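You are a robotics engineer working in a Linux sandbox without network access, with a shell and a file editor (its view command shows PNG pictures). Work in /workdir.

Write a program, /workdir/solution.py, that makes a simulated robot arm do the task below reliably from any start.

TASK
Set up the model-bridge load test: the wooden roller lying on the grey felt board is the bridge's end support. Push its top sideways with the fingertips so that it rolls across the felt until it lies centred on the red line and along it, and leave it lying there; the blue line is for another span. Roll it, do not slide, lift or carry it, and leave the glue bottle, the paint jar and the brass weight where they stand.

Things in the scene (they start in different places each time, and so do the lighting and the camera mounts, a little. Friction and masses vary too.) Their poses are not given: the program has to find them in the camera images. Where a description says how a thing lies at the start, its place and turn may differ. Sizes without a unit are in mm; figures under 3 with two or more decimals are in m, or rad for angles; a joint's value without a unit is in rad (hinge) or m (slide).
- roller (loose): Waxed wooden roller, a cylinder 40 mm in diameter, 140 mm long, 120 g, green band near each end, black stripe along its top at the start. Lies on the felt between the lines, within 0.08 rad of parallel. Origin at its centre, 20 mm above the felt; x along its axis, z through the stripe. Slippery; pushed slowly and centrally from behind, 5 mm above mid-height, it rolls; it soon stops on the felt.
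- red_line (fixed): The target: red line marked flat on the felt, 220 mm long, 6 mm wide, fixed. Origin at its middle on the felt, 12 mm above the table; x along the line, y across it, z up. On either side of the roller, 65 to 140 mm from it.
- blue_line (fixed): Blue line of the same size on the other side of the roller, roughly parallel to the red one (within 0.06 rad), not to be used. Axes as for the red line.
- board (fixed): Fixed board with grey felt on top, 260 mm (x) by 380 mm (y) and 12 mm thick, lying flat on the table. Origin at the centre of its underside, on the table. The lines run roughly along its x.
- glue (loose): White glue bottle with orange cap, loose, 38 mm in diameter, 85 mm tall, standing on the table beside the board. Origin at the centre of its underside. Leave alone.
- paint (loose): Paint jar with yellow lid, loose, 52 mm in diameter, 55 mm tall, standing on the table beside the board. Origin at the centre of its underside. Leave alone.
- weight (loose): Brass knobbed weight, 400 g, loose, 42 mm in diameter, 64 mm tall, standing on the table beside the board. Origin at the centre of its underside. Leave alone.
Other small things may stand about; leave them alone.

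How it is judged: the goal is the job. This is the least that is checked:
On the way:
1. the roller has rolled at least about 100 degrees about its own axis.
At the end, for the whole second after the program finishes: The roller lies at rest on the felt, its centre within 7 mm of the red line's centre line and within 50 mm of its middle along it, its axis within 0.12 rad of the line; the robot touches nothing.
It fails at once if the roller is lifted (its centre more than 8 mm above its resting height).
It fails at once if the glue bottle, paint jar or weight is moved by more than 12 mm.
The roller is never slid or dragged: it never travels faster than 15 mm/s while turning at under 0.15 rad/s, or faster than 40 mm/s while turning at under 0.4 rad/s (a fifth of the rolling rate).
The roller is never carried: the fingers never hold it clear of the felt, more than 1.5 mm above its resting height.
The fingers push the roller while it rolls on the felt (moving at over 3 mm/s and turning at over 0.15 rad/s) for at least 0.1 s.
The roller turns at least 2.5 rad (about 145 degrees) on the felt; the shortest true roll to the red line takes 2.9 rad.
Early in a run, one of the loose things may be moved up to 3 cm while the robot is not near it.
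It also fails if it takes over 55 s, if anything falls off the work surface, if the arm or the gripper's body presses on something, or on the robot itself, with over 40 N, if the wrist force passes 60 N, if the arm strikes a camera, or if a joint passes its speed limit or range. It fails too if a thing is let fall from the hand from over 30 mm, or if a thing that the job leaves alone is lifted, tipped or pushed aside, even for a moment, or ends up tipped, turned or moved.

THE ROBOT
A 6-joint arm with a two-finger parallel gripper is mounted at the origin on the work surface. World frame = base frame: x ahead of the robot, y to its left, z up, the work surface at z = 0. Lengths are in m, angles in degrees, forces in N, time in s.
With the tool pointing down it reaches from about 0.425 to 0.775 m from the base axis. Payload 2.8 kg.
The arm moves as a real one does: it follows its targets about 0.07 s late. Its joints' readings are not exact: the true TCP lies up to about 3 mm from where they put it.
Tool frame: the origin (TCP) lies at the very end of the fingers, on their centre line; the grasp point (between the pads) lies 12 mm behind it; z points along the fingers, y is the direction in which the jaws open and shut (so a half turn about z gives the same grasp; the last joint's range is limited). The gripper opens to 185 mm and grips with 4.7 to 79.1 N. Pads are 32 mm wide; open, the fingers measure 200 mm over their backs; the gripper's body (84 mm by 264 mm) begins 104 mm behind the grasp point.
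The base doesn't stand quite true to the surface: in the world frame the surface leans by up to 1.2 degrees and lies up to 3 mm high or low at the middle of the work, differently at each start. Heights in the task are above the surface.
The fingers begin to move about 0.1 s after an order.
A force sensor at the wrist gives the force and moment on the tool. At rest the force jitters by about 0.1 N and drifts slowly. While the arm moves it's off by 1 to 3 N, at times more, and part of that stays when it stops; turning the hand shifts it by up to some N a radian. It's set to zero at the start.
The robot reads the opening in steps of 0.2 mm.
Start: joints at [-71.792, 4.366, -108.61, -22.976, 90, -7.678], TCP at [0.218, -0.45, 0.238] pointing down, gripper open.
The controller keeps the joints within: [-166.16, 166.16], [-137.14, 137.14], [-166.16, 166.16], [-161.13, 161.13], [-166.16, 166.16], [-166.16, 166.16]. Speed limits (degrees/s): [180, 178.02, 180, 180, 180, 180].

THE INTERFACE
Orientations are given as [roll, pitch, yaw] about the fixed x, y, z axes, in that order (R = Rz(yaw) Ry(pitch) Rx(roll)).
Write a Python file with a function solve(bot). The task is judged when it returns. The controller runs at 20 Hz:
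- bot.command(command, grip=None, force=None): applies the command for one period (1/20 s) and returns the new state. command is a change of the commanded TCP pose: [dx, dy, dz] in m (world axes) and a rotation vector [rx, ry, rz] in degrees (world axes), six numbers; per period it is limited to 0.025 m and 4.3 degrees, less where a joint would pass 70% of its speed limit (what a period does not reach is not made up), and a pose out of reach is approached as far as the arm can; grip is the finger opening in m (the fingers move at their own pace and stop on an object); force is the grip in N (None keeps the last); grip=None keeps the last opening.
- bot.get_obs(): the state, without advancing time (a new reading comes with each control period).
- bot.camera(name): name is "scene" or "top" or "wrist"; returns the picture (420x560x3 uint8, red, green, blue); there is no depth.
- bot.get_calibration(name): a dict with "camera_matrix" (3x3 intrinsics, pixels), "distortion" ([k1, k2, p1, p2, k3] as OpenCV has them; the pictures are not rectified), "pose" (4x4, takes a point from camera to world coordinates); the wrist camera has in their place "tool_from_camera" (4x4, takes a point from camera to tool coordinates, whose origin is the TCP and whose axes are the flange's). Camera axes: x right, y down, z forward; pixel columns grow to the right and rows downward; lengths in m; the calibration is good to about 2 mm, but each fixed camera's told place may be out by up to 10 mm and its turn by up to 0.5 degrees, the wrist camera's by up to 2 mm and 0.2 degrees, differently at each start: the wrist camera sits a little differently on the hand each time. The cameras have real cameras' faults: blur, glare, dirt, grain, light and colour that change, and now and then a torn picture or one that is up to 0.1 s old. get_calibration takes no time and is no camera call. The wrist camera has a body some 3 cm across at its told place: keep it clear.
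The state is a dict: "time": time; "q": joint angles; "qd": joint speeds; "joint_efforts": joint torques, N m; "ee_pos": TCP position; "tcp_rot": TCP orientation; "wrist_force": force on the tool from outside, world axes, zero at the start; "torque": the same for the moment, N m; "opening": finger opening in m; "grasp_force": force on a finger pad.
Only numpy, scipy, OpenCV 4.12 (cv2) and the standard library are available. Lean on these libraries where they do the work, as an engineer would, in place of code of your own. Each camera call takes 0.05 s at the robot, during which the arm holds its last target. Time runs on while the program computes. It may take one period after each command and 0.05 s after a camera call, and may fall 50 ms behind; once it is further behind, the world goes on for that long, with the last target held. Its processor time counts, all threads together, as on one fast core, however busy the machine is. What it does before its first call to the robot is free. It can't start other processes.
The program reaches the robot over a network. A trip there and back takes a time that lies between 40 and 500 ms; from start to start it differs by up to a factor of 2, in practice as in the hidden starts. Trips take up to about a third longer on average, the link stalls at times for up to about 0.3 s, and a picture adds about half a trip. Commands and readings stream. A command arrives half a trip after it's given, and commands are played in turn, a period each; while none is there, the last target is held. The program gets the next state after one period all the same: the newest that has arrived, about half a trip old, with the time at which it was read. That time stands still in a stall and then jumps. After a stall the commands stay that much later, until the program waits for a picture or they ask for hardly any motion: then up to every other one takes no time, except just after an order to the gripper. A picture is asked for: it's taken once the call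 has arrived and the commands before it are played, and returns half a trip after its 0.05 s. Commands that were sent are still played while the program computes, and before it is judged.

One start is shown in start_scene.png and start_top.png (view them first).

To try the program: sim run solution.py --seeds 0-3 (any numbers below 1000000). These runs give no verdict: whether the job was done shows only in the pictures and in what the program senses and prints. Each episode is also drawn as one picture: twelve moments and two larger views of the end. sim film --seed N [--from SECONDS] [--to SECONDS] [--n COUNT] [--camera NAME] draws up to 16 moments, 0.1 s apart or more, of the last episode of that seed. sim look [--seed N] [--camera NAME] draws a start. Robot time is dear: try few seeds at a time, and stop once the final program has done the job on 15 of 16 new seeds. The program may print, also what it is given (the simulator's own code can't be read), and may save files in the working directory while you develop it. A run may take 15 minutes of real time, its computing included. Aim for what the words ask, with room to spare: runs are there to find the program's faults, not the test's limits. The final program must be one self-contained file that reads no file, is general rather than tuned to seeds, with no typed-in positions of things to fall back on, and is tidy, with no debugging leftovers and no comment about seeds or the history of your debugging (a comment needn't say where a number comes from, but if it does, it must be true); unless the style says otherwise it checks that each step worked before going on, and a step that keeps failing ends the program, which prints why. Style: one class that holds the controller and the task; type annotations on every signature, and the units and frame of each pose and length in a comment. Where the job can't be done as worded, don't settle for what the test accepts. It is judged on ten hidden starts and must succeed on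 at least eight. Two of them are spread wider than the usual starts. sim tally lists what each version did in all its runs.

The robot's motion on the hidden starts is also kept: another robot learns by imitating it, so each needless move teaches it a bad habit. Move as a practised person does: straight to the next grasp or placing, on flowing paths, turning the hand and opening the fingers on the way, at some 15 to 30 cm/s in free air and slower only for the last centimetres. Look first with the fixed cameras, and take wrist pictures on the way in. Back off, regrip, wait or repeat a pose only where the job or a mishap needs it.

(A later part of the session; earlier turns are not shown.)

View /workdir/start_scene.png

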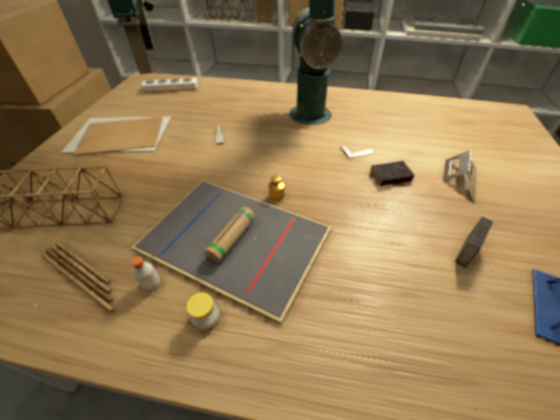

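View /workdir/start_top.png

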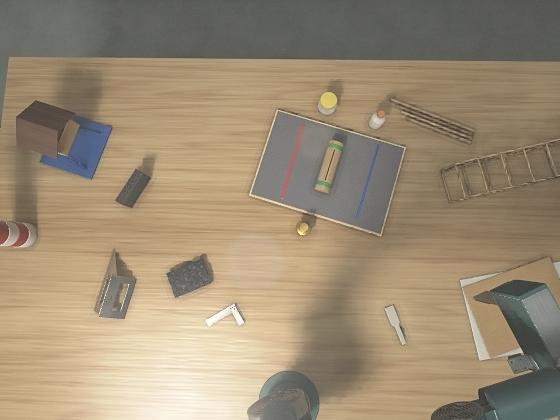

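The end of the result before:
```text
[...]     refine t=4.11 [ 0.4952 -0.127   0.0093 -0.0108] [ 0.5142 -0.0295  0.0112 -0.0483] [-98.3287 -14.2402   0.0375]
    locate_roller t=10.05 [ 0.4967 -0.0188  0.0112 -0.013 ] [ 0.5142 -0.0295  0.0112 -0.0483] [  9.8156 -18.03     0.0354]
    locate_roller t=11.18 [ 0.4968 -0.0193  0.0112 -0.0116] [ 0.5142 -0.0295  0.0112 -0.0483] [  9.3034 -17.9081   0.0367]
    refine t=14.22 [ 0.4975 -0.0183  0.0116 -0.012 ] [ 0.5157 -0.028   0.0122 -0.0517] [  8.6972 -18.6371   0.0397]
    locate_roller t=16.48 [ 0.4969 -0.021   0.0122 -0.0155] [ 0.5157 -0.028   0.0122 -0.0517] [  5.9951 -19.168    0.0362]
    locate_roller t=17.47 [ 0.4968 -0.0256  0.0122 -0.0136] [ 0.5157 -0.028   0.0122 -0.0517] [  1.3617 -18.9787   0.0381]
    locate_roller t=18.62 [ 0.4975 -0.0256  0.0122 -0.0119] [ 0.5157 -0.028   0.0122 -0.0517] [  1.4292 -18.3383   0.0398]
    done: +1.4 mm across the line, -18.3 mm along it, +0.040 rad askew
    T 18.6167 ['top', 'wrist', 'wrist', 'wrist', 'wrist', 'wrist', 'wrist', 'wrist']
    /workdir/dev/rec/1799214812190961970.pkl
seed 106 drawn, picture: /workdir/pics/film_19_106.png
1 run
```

```bash
cd /workdir; sed -n 20,400p solution.py; awk 'length>120' solution.py
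```

```text
from scipy.spatial.transform import Rotation

Array = np.ndarray
# Undistorted RGB picture, 3x4 projection (world, m, to pixels), camera position (m, world).
View = tuple[Array, Array, Array]
# A lie, and the thing's apparent size at that felt height over its true size.
Fit = tuple[Array, float]

PERIOD = 0.05                    # s, one control period
UP = np.array([0.0, 0.0, 1.0])   # unit vector, world

SEARCH_CENTRE = (0.6, 0.0)       # m, world x and y: the middle of the arm's reach
SEARCH_REACH = 0.45              # m, half width of the square searched around it
NEAR_REACH = 0.13                # m, half width of the square searched around the expected roller
NEAR_TURN = 0.35                 # rad, largest turn from the expected roller
FELT_HEIGHT = 0.012              # m, world z, nominal
HEIGHT_DOUBT = 0.010             # m, the felt is no further than this from its nominal height
MAX_LEAN = np.radians(1.2)       # rad, of the felt against the world's level
RADIUS = 0.020                   # m, roller
ROLLER_LENGTH = 0.140            # m
BAND_SPACING = 0.108             # m, between the middles of the roller's green bands
LINE_LENGTH = 0.220              # m

OPENING = 0.050                  # m, the two fingertips straddle the roller's middle
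TIP_EDGE = np.array([0.0155, 0.0, 0.0])  # m, tool frame: the fingertips' leading edge
TILT = np.radians(12.0)          # rad, the fingertips lead the hand
PUSH_RISE = 0.005                # m, height of the contact above the roller's axis
HOVER = 0.100                    # m, above the contact height, for the look on the way in
LIFT = 0.065                     # m, above the contact height, on leaving
RUN_UP = 0.018                   # m, the fingers come down this far behind the contact

AIR_SPEED = 0.28                 # m/s
NEAR_SPEED = 0.18                # m/s, going down to the roller and up from it
ROLL_SPEED = 0.035               # m/s
TOUCH_SPEED = 0.012              # m/s, meeting the roller and leaving it on the line
ACCELERATION = 0.6               # m/s^2
TURN_SPEED = np.radians(75.0)    # rad/s
FORCE_LIMIT = 12.0               # N, change of wrist force that means an obstruction

NUDGE_FROM = 0.0025              # m, a roller further short of the line is pushed on
NUDGE_UP_TO = 0.050              # m, a roller still further short is approached afresh
ACROSS_LIMIT = 0.005             # m, line's frame: accepted miss of the roller's centre
ALONG_LIMIT = 0.050              # m, line's frame
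SKEW_LIMIT = 0.12                # rad, between the roller's axis and the line
ATTEMPTS = 3
LAST_START = 38.0                # s, no attempt begins later


class RollerTask:
    """Finds the roller and the red line, and rolls the one onto the other."""

    def __init__(self, bot: Any) -> None:
        self.bot = bot
        state = bot.get_obs()
        self.position = np.array(state["ee_pos"], float)  # m, world: commanded TCP
        self.attitude = np.radians(state["tcp_rot"])      # rad, world: commanded
        self.attitude[0] %= 2 * np.pi
        self.roller = np.zeros(4)  # lie, as last seen or expected
        self.line = np.zeros(4)    # lie

    # ---------------------------------------------------------------- geometry

    @staticmethod
    def axes(heading: float) -> tuple[Array, Array]:
        """Level unit vectors (world) along a heading (rad) and to its left."""
        c, s = np.cos(heading), np.sin(heading)
        return np.array([c, s, 0.0]), np.array([-s, c, 0.0])

    @staticmethod
    def half_turn(angle: float) -> float:
        """An undirected angle (rad), brought into [-pi/2, pi/2)."""
        return float((angle + np.pi / 2) % np.pi - np.pi / 2)

    @staticmethod
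    def curve(*knots: Array) -> Array:
        """Points on the Bezier curve with these control points, in their units and frame."""
        t = np.linspace(0, 1, 120)[:, None]
        n = len(knots) - 1
        return sum(comb(n, k) * t ** k * (1 - t) ** (n - k) * knot for k, knot in enumerate(knots))

    def miss(self) -> tuple[float, float, float]:
        """The roller in the line's frame: across (m), along (m) and skew (rad)."""
        along, across = self.axes(self.line[3])
        offset = self.roller[:3] - self.line[:3]
        return float(offset @ across), float(offset @ along), self.half_turn(self.roller[3] - self.line[3])

    def way_left(self, forward: Array) -> float:
        """How far (m) the roller has to roll in a direction (unit, world) to lie on the line."""
        return float(-self.miss()[0] / (forward @ self.axes(self.line[3])[1]))

    def stance(self) -> tuple[Array, Array, Array]:
        """The direction of rolling (unit, world), and the attitude (rad) and TCP position
        (m, world) at which both fingertips just touch the roller from behind."""
        forward = self.axes(self.half_turn(self.roller[3]))[1]
        forward = forward * np.copysign(1.0, self.way_left(forward))
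        attitude = np.array([np.pi, -TILT, np.arctan2(forward[1], forward[0])])
        contact = self.roller[:3] + (RADIUS + PUSH_RISE) * UP - np.sqrt(RADIUS ** 2 - PUSH_RISE ** 2) * forward
        return forward, attitude, contact - Rotation.from_euler("xyz", attitude).apply(TIP_EDGE)

    # ------------------------------------------------------------------ vision

    def photograph(self, name: str) -> View:
        """Take a picture with the arm at rest."""
        picture = self.bot.camera(name)
        calibration = self.bot.get_calibration(name)
        if name == "wrist":
            state = self.resting_state()
            tool = np.eye(4)  # m, tool to world
            tool[:3, :3] = Rotation.from_euler("xyz", state["tcp_rot"], degrees=True).as_matrix()
            tool[:3, 3] = state["ee_pos"]
            pose = tool @ calibration["tool_from_camera"]  # m, camera to world
        else:
            pose = np.asarray(calibration["pose"])         # m, camera to world
        matrix = np.asarray(calibration["camera_matrix"])
        picture = cv2.undistort(picture.astype(np.float32), matrix, np.asarray(calibration["distortion"]))
        return picture, matrix @ np.linalg.inv(pose)[:3], pose[:3, 3]

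    def plan_view(self, view: View, lie: Array, half: tuple[float, float], step: float,
                  normal: Array = UP) -> tuple[Array, Array, Array]:
        """The picture resampled on a plane through a lie, level unless a normal (world) is given.

        half: half extents (m) along and across it; step: m per pixel. Returns the patch
        and, in the lie's frame, the along (m) of its rows and the across (m) of its columns.
        """
        along = self.axes(lie[3])[0]
        across = np.cross(normal, along)
        rows, columns = (np.arange(-round(h / step), round(h / step) + 1) * step for h in half)
        corner = lie[:3] + rows[0] * along + columns[0] * across
        plane = np.vstack([np.column_stack([across * step, along * step, corner]), [0, 0, 1]])
        patch = cv2.warpPerspective(view[0], view[1] @ plane, (len(columns), len(rows)),
                                    flags=cv2.INTER_LINEAR | cv2.WARP_INVERSE_MAP)
        return patch, rows, columns

    def felt_colour(self, view: View, lie: Array) -> Array:
        """Median RGB of the felt around a lie."""
        patch = self.plan_view(view, lie, (0.10, 0.07), 0.004)[0].reshape(-1, 3)
        seen = patch[patch.sum(axis=1) > 0]
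        return np.median(seen, axis=0) + 1 if len(seen) else np.ones(3, np.float32)

    @staticmethod
    def tint(patch: Array, grey: Array, colour: str) -> Array:
        """How green or how red each pixel is, whatever the light; grey is neutral RGB."""
        r, g, b = cv2.split(cv2.GaussianBlur(patch / grey, (0, 0), 1.0))
        excess = g - np.maximum(r, b) if colour == "green" else r - g - np.abs(g - b)
        return excess / (r + g + b + 0.5)

    @staticmethod
    def best_stroke(score: Array, slopes: Array) -> tuple[float, int, float]:
        """Slope, middle column and mean score of the best straight stroke down a patch."""
        votes = np.array([cv2.warpAffine(score, np.array([[1, s, -s * (len(score) // 2)], [0, 1, 0]]),
                                         score.shape[::-1], flags=cv2.WARP_INVERSE_MAP | cv2.INTER_LINEAR)
                          .mean(axis=0) for s in slopes])
        slope, column = np.unravel_index(votes.argmax(), votes.shape)
        return float(slopes[slope]), int(column), float(votes.max())

    def facing(self, view: View, lie: Array) -> Array:
        """Unit vector (world) from the roller's axis, and square to it, towards the camera."""
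        along = self.axes(lie[3])[0]
        sight = view[2] - lie[:3] - RADIUS * UP
        sight -= (sight @ along) * along
        return sight / np.linalg.norm(sight)

    def spot_rollers(self, view: View, centre: Array, reach: float) -> list[Array]:
        """Rough lies of the likeliest pairs of green bands within reach (m) of a lie, best first."""
        level = np.array([centre[0], centre[1], centre[2] + 1.8 * RADIUS, 0.0])  # lie, at the bands' tops
        patch, xs, ys = self.plan_view(view, level, (reach, reach), 0.003)
        ground = cv2.medianBlur(np.clip(patch, 0, 255).astype(np.uint8), 51) + np.float32(1)
        green = cv2.GaussianBlur(np.maximum(self.tint(patch, ground, "green"), 0), (0, 0), 2.0)
        green -= cv2.blur(green, (21, 21))
        rows, columns = np.nonzero((green == cv2.dilate(green, np.ones((13, 13)))) & (green > 0.004))
        peaks = sorted(zip(green[rows, columns], xs[rows], ys[columns]), reverse=True)[:16]
        pairs = [(b[0], a[1:], b[1:]) for a, b in combinations(peaks, 2)
                 if abs(np.hypot(a[1] - b[1], a[2] - b[2]) - BAND_SPACING) < 0.018]
        return [np.array([*(centre[:2] + np.add(a, b) / 2), centre[2],
                          self.half_turn(np.arctan2(a[1] - b[1], a[0] - b[0]))])
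                for _, a, b in sorted(pairs, reverse=True)]

    def fit_roller(self, view: View, rough: Array) -> Fit | None:
        """The roller's lie at the given felt height, and its apparent over its true size."""
        lie = rough.copy()
        grey = self.felt_colour(view, lie)
        for _ in range(3):
            along, across = self.axes(lie[3])
            bulge = np.pi / 4 * RADIUS * self.facing(view, lie)  # m, world: mean of the visible half
            bands = []  # m, world: centres of the two bands, on the roller's axis
            for side in (-0.5, 0.5):
                centre = lie[:3] + side * BAND_SPACING * along + RADIUS * UP
                patch, rows, columns = self.plan_view(view, np.append(centre + bulge, lie[3]),
                                                      (0.022, 0.038), 0.001)
                green = self.tint(patch, grey, "green")
                peak = np.percentile(green, 96)
                if peak < 0.02:
                    return None
                weight = np.clip((green / peak - 0.25) / 0.3, 0, 1)
                _, labels, stats, _ = cv2.connectedComponentsWithStats((weight > 0).astype(np.uint8))
                weight *= (labels > 0) & (stats[labels, cv2.CC_STAT_AREA] > 60)
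                if weight.sum() < 200:
                    return None
                shift = rows @ weight.sum(axis=1) * along + columns @ weight.sum(axis=0) * across
                bands.append(centre + shift / weight.sum())
            axis = bands[1] - bands[0]
            lie[:2], lie[3] = (bands[0] + bands[1])[:2] / 2, np.arctan2(axis[1], axis[0])
        scale = float(np.linalg.norm(axis) / BAND_SPACING)
        return (self.fit_outline(view, lie, scale, grey), scale) if abs(scale - 1) < 0.08 else None

    def fit_outline(self, view: View, lie: Array, scale: float, grey: Array) -> Array:
        """The roller's lie, corrected by its two long edges; shade and gloss skew the bands' centres."""
        step = 0.0004  # m per pixel
        facing = self.facing(view, lie)
        patch, _, columns = self.plan_view(view, lie + np.append(RADIUS * UP, 0), (0.062, 0.034), step, facing)
        _, g, b = cv2.split(patch / grey)
        wood = cv2.GaussianBlur(np.sqrt(np.maximum(2 * g - b, 0) + 0.3), (0, 0), 2.0)
        rise = np.gradient(wood, axis=1)
        radius = round(RADIUS * scale / step)  # pixels
        edges = rise[:, :-2 * radius] - rise[:, 2 * radius:]
        slope, column, _ = self.best_stroke(edges, np.linspace(-0.06, 0.06, 41))
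        shift = columns[column + radius] / facing[2] * self.axes(lie[3])[1]  # m, world
        return lie + np.append(shift, np.arctan(slope / facing[2]))

    def redness(self, view: View, lie: Array, half: tuple[float, float], step: float,
                grey: Array) -> tuple[Array, Array, Array]:
        """A plan view in which only narrow red strokes along the lie stand out."""
        patch, rows, columns = self.plan_view(view, lie, half, step)
        red = np.maximum(self.tint(patch, grey, "red"), -0.02)
        flank = round(0.010 / step)
        return red - np.maximum(np.roll(red, flank, axis=1), np.roll(red, -flank, axis=1)), rows, columns

    def spot_line(self, view: View, near: Array, reach: float) -> Array | None:
        """Rough lie of the reddest stroke roughly parallel to a lie and within reach (m) of it."""
        red, _, columns = self.redness(view, near, (0.12, reach), 0.002, self.felt_colour(view, near))
        slope, column, vote = self.best_stroke(red, np.linspace(-0.24, 0.24, 33))
        if vote < 0.008:
            return None
        return near + np.append(columns[column] * self.axes(near[3])[1], np.arctan(slope))

    def fit_line(self, view: View, rough: Array) -> Fit | None:
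        """The line's lie at the given felt height, and its apparent over its true size."""
        lie = rough.copy()
        grey = self.felt_colour(view, lie)
        step = 0.001  # m per pixel
        for _ in range(2):
            red, rows, columns = self.redness(view, lie, (0.18, 0.022), step, grey)
            profile = red[:, np.abs(columns) < 0.0035].mean(axis=1)
            # The ends: the best rise and fall of redness that lie about the line's length apart.
            rise = gaussian_filter1d(profile, 2.5, order=1)
            plausible = np.abs((rows - rows[:, None]) / LINE_LENGTH - 1) < 0.1
            first, last = np.unravel_index(np.where(plausible, rise[:, None] - rise, -1).argmax(), plausible.shape)
            level = np.percentile(profile[first:last], 90)
            marked = first + np.flatnonzero(gaussian_filter1d(profile, 2.0)[first:last] > 0.4 * level)
            if level < 0.02 or len(marked) < 25 or min(rise[first], -rise[last]) < 0.02 * level:
                return None
            ends = []  # m, along the lie
            for index, edge in ((first, rise), (last, -rise)):
                near = slice(max(index - 3, 0), index + 4)
                ends.append(np.average(rows[near], weights=np.maximum(edge[near] - 0.6 * edge[index], 0)))
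            weight = np.maximum(red[marked] - 0.3 * level, 1e-6) * (np.abs(columns) < 0.0075)
            points = np.column_stack([rows[marked], weight @ columns / weight.sum(axis=1)])  # m, lie's frame
            du, dv, u, v = cv2.fitLine((points / step).astype(np.float32), cv2.DIST_HUBER, 0.7, 0.01, 0.001).ravel()
            middle = (ends[0] + ends[1]) / 2
            along, across = self.axes(lie[3])
            lie[:3] += middle * along + (v * step + dv / du * (middle - u * step)) * across
            lie[3] += np.arctan(dv / du)
        return lie, float((ends[1] - ends[0]) / LINE_LENGTH)

    def find_roller(self, view: View, near: Array, reach: float, turn: float) -> Fit | None:
        """The roller, if the picture shows it within reach (m) and turn (rad) of a lie."""
        likely = [lie for lie in self.spot_rollers(view, near, reach) if abs(self.half_turn(lie[3] - near[3])) < turn]
        return next(filter(None, (self.fit_roller(view, lie) for lie in likely[:3])), None)

    def find_line(self, view: View, near: Array, reach: float, roller: Array) -> Fit | None:
        """The red line, if the picture shows it within reach (m) to either side of a lie."""
        # Shaded wood looks red, so the roller (a lie) is painted over first.
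        along, across = self.axes(roller[3])
        rim = [(RADIUS + 0.003) * (np.cos(a) * across + np.sin(a) * UP) for a in np.arange(16) * np.pi / 8]
        hull = np.array([[*(roller[:3] + RADIUS * UP + side * (ROLLER_LENGTH + 0.004) * along + point), 1.0]
                         for side in (-0.5, 0.5) for point in rim]) @ view[1].T
        outline = cv2.convexHull(np.round(hull[:, :2] / hull[:, 2:]).astype(np.int32))  # pixels
        view = (cv2.fillConvexPoly(view[0].copy(), outline, self.felt_colour(view, near).tolist()), *view[1:])
        lengthwise = self.axes(near[3])[0]
        abreast = near + np.append((roller - near)[:3] @ lengthwise * lengthwise, 0)  # lie, beside the roller
        rough = self.spot_line(view, abreast, reach)
        return None if rough is None else self.fit_line(view, rough)

    @staticmethod
    def settle_heights(view: View, fits: tuple[Fit, Fit]) -> list[Array]:
        """Two lies, moved along the lines of sight to the felt heights that their sizes imply."""
        eye = view[2]  # m, world
        heights = np.array([eye[2] + (lie[2] - eye[2]) / scale for lie, scale in fits])  # m, world z
        span = np.linalg.norm(fits[0][0][:2] - fits[1][0][:2])                           # m
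        if np.ptp(heights) > MAX_LEAN * span + 0.002:  # one of the two is partly hidden
            heights[:] = heights[np.abs(heights - FELT_HEIGHT).argmin()]
        heights = np.clip(heights, FELT_HEIGHT - HEIGHT_DOUBT, FELT_HEIGHT + HEIGHT_DOUBT)
        return [np.append(eye + (lie[:3] - eye) * (height - eye[2]) / (lie[2] - eye[2]), lie[3])
                for (lie, _), height in zip(fits, heights)]

    def survey(self) -> None:
        """Find the roller and the red line with the fixed cameras."""
        for name in ("top", "scene") * 3:
            view = self.photograph(name)
            roller = self.find_roller(view, np.array([*SEARCH_CENTRE, FELT_HEIGHT, 0.0]), SEARCH_REACH, np.pi)
            line = roller and self.find_line(view, roller[0], 0.21, roller[0])
            if roller and line:
                self.roller, self.line = roller[0], line[0]
                return
        raise RuntimeError("the fixed cameras do not show the roller and the red line")

    def refine(self) -> bool:
        """Place the roller, the line and the felt's height with the wrist camera; False if unseen."""
        for _ in range(2):
            view = self.photograph("wrist")
            roller = self.find_roller(view, self.roller, NEAR_REACH, NEAR_TURN)
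            line = roller and self.find_line(view, self.line, 0.06, roller[0])
            if roller and line:
                self.roller, self.line = self.settle_heights(view, (roller, line))
                return True
        return False

    def locate_roller(self) -> bool:
        """See with the wrist camera where the roller has come to lie; False if unseen."""
        for _ in range(2):
            roller = self.find_roller(self.photograph("wrist"), self.roller, NEAR_REACH, NEAR_TURN)
            if roller:
                self.roller = roller[0]
                return True
        return False

    # ------------------------------------------------------------------ motion

    def hold(self, periods: int) -> None:
        """Keep the commanded pose."""
        for _ in range(periods):
            self.bot.command([0.0] * 6)

    def resting_state(self) -> dict[str, Any]:
        """A state read with the arm at rest; the commanded position is brought into line with it."""
        for _ in range(30):
            state = self.bot.get_obs()
            if np.abs(state["qd"]).max() < 1.0:  # degrees/s
                self.position = np.array(state["ee_pos"], float)
                return state
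            self.hold(1)
        raise RuntimeError("the arm does not come to rest")

    def follow(self, path: Array, limits: Array | float, attitude: Array, guarded: bool = False) -> bool:
        """Move the TCP along a path (n x 3, m, world) within speed limits (m/s, one per point).

        The hand turns to the attitude (rad) on the way. Returns False if a guarded move was
        broken off because the hand met an obstruction.
        """
        steps = np.maximum(np.linalg.norm(np.diff(path, axis=0), axis=1), 1e-9)  # m
        distance = np.append(0, np.cumsum(steps))                                # m
        turn = attitude - self.attitude                                          # rad
        speed = np.full(len(path), TURN_SPEED * distance[-1] / max(np.linalg.norm(turn), 1e-6))
        speed = np.minimum(speed, limits)                                        # m/s
        speed[0] = speed[-1] = 0.0
        for i, step in enumerate(steps):
            speed[i + 1] = min(speed[i + 1], np.sqrt(speed[i] ** 2 + 2 * ACCELERATION * step))
        for i, step in reversed(list(enumerate(steps))):
            speed[i] = min(speed[i], np.sqrt(speed[i + 1] ** 2 + 2 * ACCELERATION * step))
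        arrival = np.append(0, np.cumsum(2 * steps / (speed[:-1] + speed[1:])))  # s
        ticks = np.arange(0, np.ceil(arrival[-1] / PERIOD) + 2) * PERIOD         # s
        calm = np.array(self.bot.get_obs()["wrist_force"])                       # N, world
        for done in uniform_filter1d(np.interp(ticks, arrival, distance), 3, mode="nearest"):
            position = np.array([np.interp(done, distance, axis) for axis in path.T])
            angles = attitude - turn * (1 - done / distance[-1])
            twist = Rotation.from_euler("xyz", angles) * Rotation.from_euler("xyz", self.attitude).inv()
            state = self.bot.command([*(position - self.position), *twist.as_rotvec(degrees=True)], grip=OPENING)
            self.position, self.attitude = position, angles
            if guarded and np.linalg.norm(state["wrist_force"] - calm) > FORCE_LIMIT:
                print("the hand met an obstruction")
                return False
        self.hold(4)  # the arm lags its target, and a picture may be two periods old
        return True

    # -------------------------------------------------------------------- task

    def approach(self) -> None:
        """Swing round the base to above the start of the push, turning the hand on the way."""
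        forward, attitude, touch = self.stance()
        goal = touch - RUN_UP * forward + HOVER * UP  # m, world
        # Radius (m), bearing (rad) and height (m) about the base axis.
```

```bash
cd /workdir; sim run solution.py --seeds 2000-2007
```

```text
seed 2000: ran (11.44 s)
  peaks (forces smoothed over 0.04 s; joint_speed as a share of its limit): {'wrist_N': 1.56, 'joint_speed': 0.27}
  printed:
    done: +0.1 mm across the line, +7.1 mm along it, -0.010 rad askew
seed 2001: ran (11.12 s)
  peaks (forces smoothed over 0.04 s; joint_speed as a share of its limit): {'wrist_N': 4.48, 'joint_speed': 0.2}
  printed:
    done: +1.3 mm across the line, +3.7 mm along it, -0.019 rad askew
seed 2002: ran (12.08 s)
  peaks (forces smoothed over 0.04 s; joint_speed as a share of its limit): {'wrist_N': 1.71, 'joint_speed': 0.29}
  printed:
    done: -1.2 mm across the line, -6.0 mm along it, +0.016 rad askew
seed 2003: ran (11.16 s)
  peaks (forces smoothed over 0.04 s; joint_speed as a share of its limit): {'wrist_N': 3.04, 'joint_speed': 0.24}
  printed:
    done: +0.3 mm across the line, -9.9 mm along it, -0.037 rad askew
seed 2004: ran (11.36 s)
  peaks (forces smoothed over 0.04 s; joint_speed as a share of its limit): {'wrist_N': 4.53, 'joint_speed': 0.24}
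  printed:
    done: -1.2 mm across the line, -8.7 mm along it, -0.023 rad askew
seed 2005: ran (10.94 s)
  peaks (forces smoothed over 0.04 s; joint_speed as a share of its limit): {'wrist_N': 1.63, 'joint_speed': 0.32}
  printed:
    done: +1.9 mm across the line, +11.6 mm along it, -0.046 rad askew
seed 2006: ran (11.95 s)
  peaks (forces smoothed over 0.04 s; joint_speed as a share of its limit): {'wrist_N': 3.82, 'joint_speed': 0.29}
  printed:
    done: +0.3 mm across the line, +9.1 mm along it, +0.047 rad askew
seed 2007: ran (11.42 s)
  peaks (forces smoothed over 0.04 s; joint_speed as a share of its limit): {'wrist_N': 1.89, 'joint_speed': 0.3}
  printed:
    done: -0.5 mm across the line, +10.2 mm along it, +0.050 rad askew
seed 2000 drawn, picture: /workdir/pics/film_27_2000.png
seed 2001 drawn, picture: /workdir/pics/film_27_2001.png
seed 2002 drawn, picture: /workdir/pics/film_27_2002.png
seed 2003 drawn, picture: /workdir/pics/film_27_2003.png
seed 2004 drawn, picture: /workdir/pics/film_27_2004.png
seed 2005 drawn, picture: /workdir/pics/film_27_2005.png
seed 2006 drawn, picture: /workdir/pics/film_27_2006.png
seed 2007 drawn, picture: /workdir/pics/film_27_2007.png
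8 run
```

```bash
cd /workdir; sim run solution.py --seeds 2008-2015 | grep -v drawn; python3 - <<'E'
import cv2,glob,numpy as np
fs=sorted(glob.glob('pics/film_*_20[01][0-9].png'),key=lambda f:f[-8:])
ims=[cv2.resize(cv2.imread(f)[675:],None,fx=.55,fy=.55,interpolation=cv2.INTER_AREA) for f in fs]
ims+=[ims[0]*0]*(18-len(ims))
cv2.imwrite('dev/m.png',np.vstack([np.hstack(ims[i:i+3]) for i in range(0,18,3)]))
E
sim tally
```

View /workdir/dev/m.png

```text
seed 2008: ran (11.82 s)
  peaks (forces smoothed over 0.04 s; joint_speed as a share of its limit): {'wrist_N': 1.64, 'joint_speed': 0.29}
  printed:
    done: +1.2 mm across the line, +17.4 mm along it, -0.027 rad askew
seed 2009: ran (12.84 s)
  peaks (forces smoothed over 0.04 s; joint_speed as a share of its limit): {'wrist_N': 4.53, 'joint_speed': 0.26}
  printed:
    done: +1.2 mm across the line, +3.7 mm along it, -0.037 rad askew
seed 2010: ran (11.81 s)
  peaks (forces smoothed over 0.04 s; joint_speed as a share of its limit): {'wrist_N': 3.72, 'joint_speed': 0.23}
  printed:
    done: +0.4 mm across the line, +2.4 mm along it, +0.008 rad askew
seed 2011: ran (10.95 s)
  peaks (forces smoothed over 0.04 s; joint_speed as a share of its limit): {'wrist_N': 1.81, 'joint_speed': 0.3}
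  printed:
    done: +2.7 mm across the line, -14.4 mm along it, +0.019 rad askew
seed 2012: ran (10.95 s)
  peaks (forces smoothed over 0.04 s; joint_speed as a share of its limit): {'wrist_N': 1.92, 'joint_speed': 0.28}
  printed:
    done: +0.8 mm across the line, -10.0 mm along it, -0.041 rad askew
seed 2013: ran (11.58 s)
  peaks (forces smoothed over 0.04 s; joint_speed as a share of its limit): {'wrist_N': 4.27, 'joint_speed': 0.21}
  printed:
    done: -2.2 mm across the line, -0.1 mm along it, -0.021 rad askew
seed 2014: ran (12.24 s)
  peaks (forces smoothed over 0.04 s; joint_speed as a share of its limit): {'wrist_N': 2.13, 'joint_speed': 0.27}
  printed:
    done: +1.6 mm across the line, -12.8 mm along it, -0.034 rad askew
seed 2015: ran (11.58 s)
  peaks (forces smoothed over 0.04 s; joint_speed as a share of its limit): {'wrist_N': 1.76, 'joint_speed': 0.29}
  printed:
    done: -0.7 mm across the line, -3.4 mm along it, +0.026 rad askew
8 run
version 1, dev/probe.py: 2 runs, on seeds 0-1; peak wrist force 0 N, highest fall 0 mm, largest shift of a thing to be left alone 0 mm
version 2, dev/run.py: 3 runs, on seeds 0-2; peak wrist force 2 N, highest fall 0 mm, largest shift of a thing to be left alone 0 mm
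version 3, dev/run2.py: 1 runs, on seeds 2; peak wrist force 2 N, highest fall 0 mm, largest shift of a thing to be left alone 0 mm
version 4, dev/run2.py: 2 runs, on seeds 7,10; peak wrist force 5 N, highest fall 0 mm, largest shift of a thing to be left alone 0 mm
version 5, dev/run.py: 4 runs, on seeds 5-6,9,11; peak wrist force 4 N, highest fall 0 mm, largest shift of a thing to be left alone 0 mm
version 6, dev/run.py: 6 runs, on seeds 100-105; peak wrist force 4 N, highest fall 0 mm, largest shift of a thing to be left alone 0 mm
version 7, dev/run2.py: 1 runs, on seeds 106; peak wrist force 3 N, highest fall 0 mm, largest shift of a thing to be left alone 0 mm
version 8, solution.py as it stands: 16 runs, on seeds 2000-2015; peak wrist force 4 N, highest fall 0 mm, largest shift of a thing to be left alone 0 mm
```

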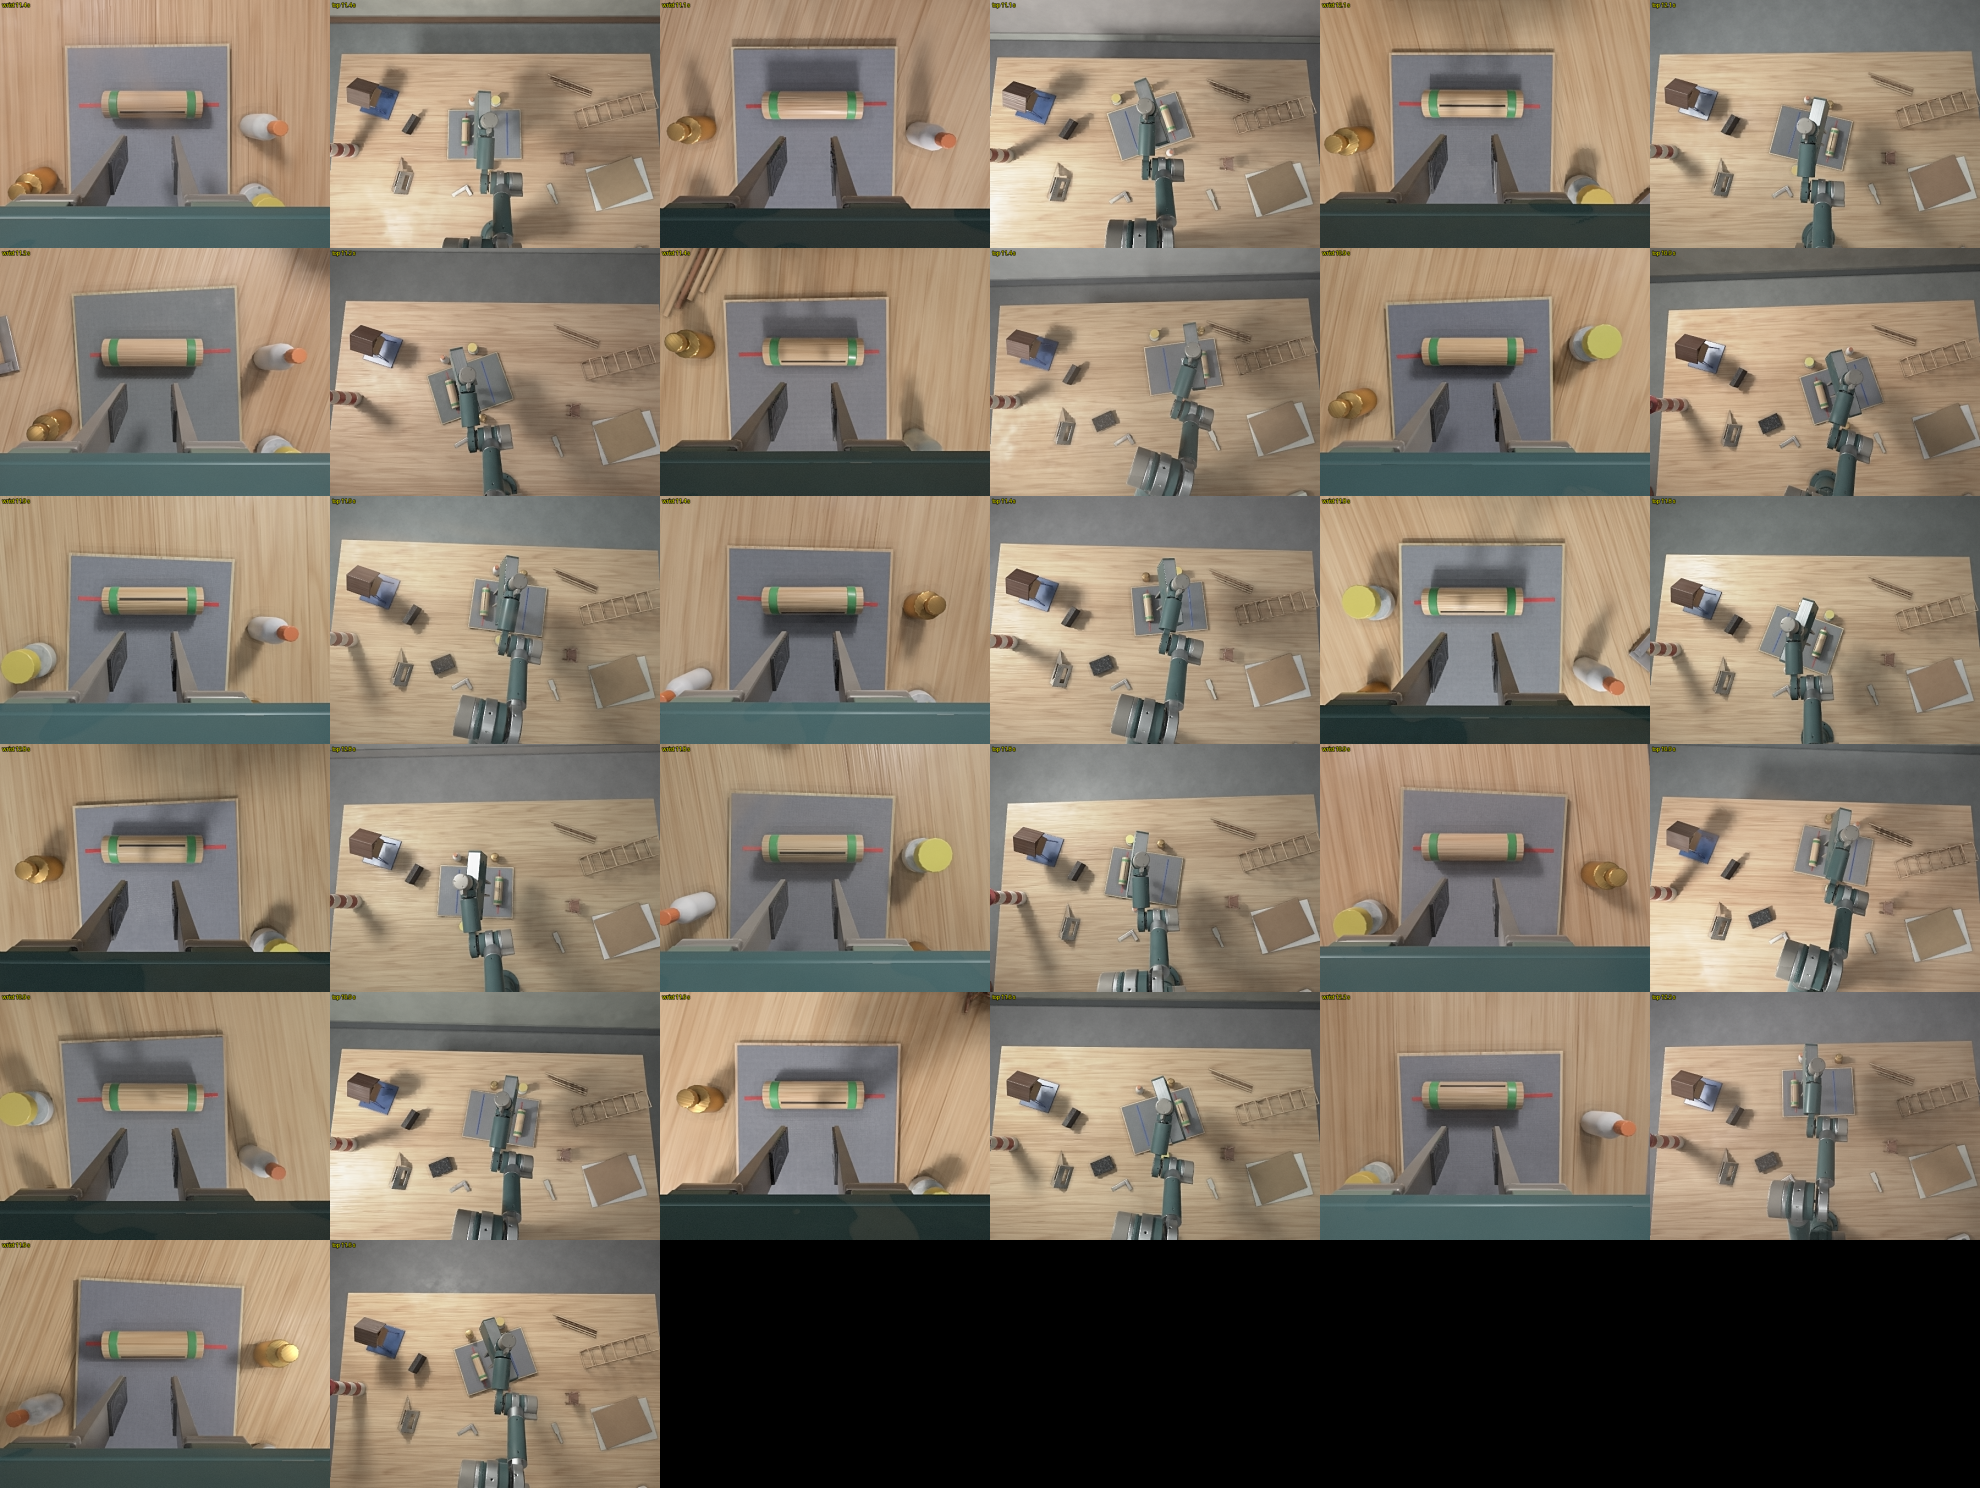

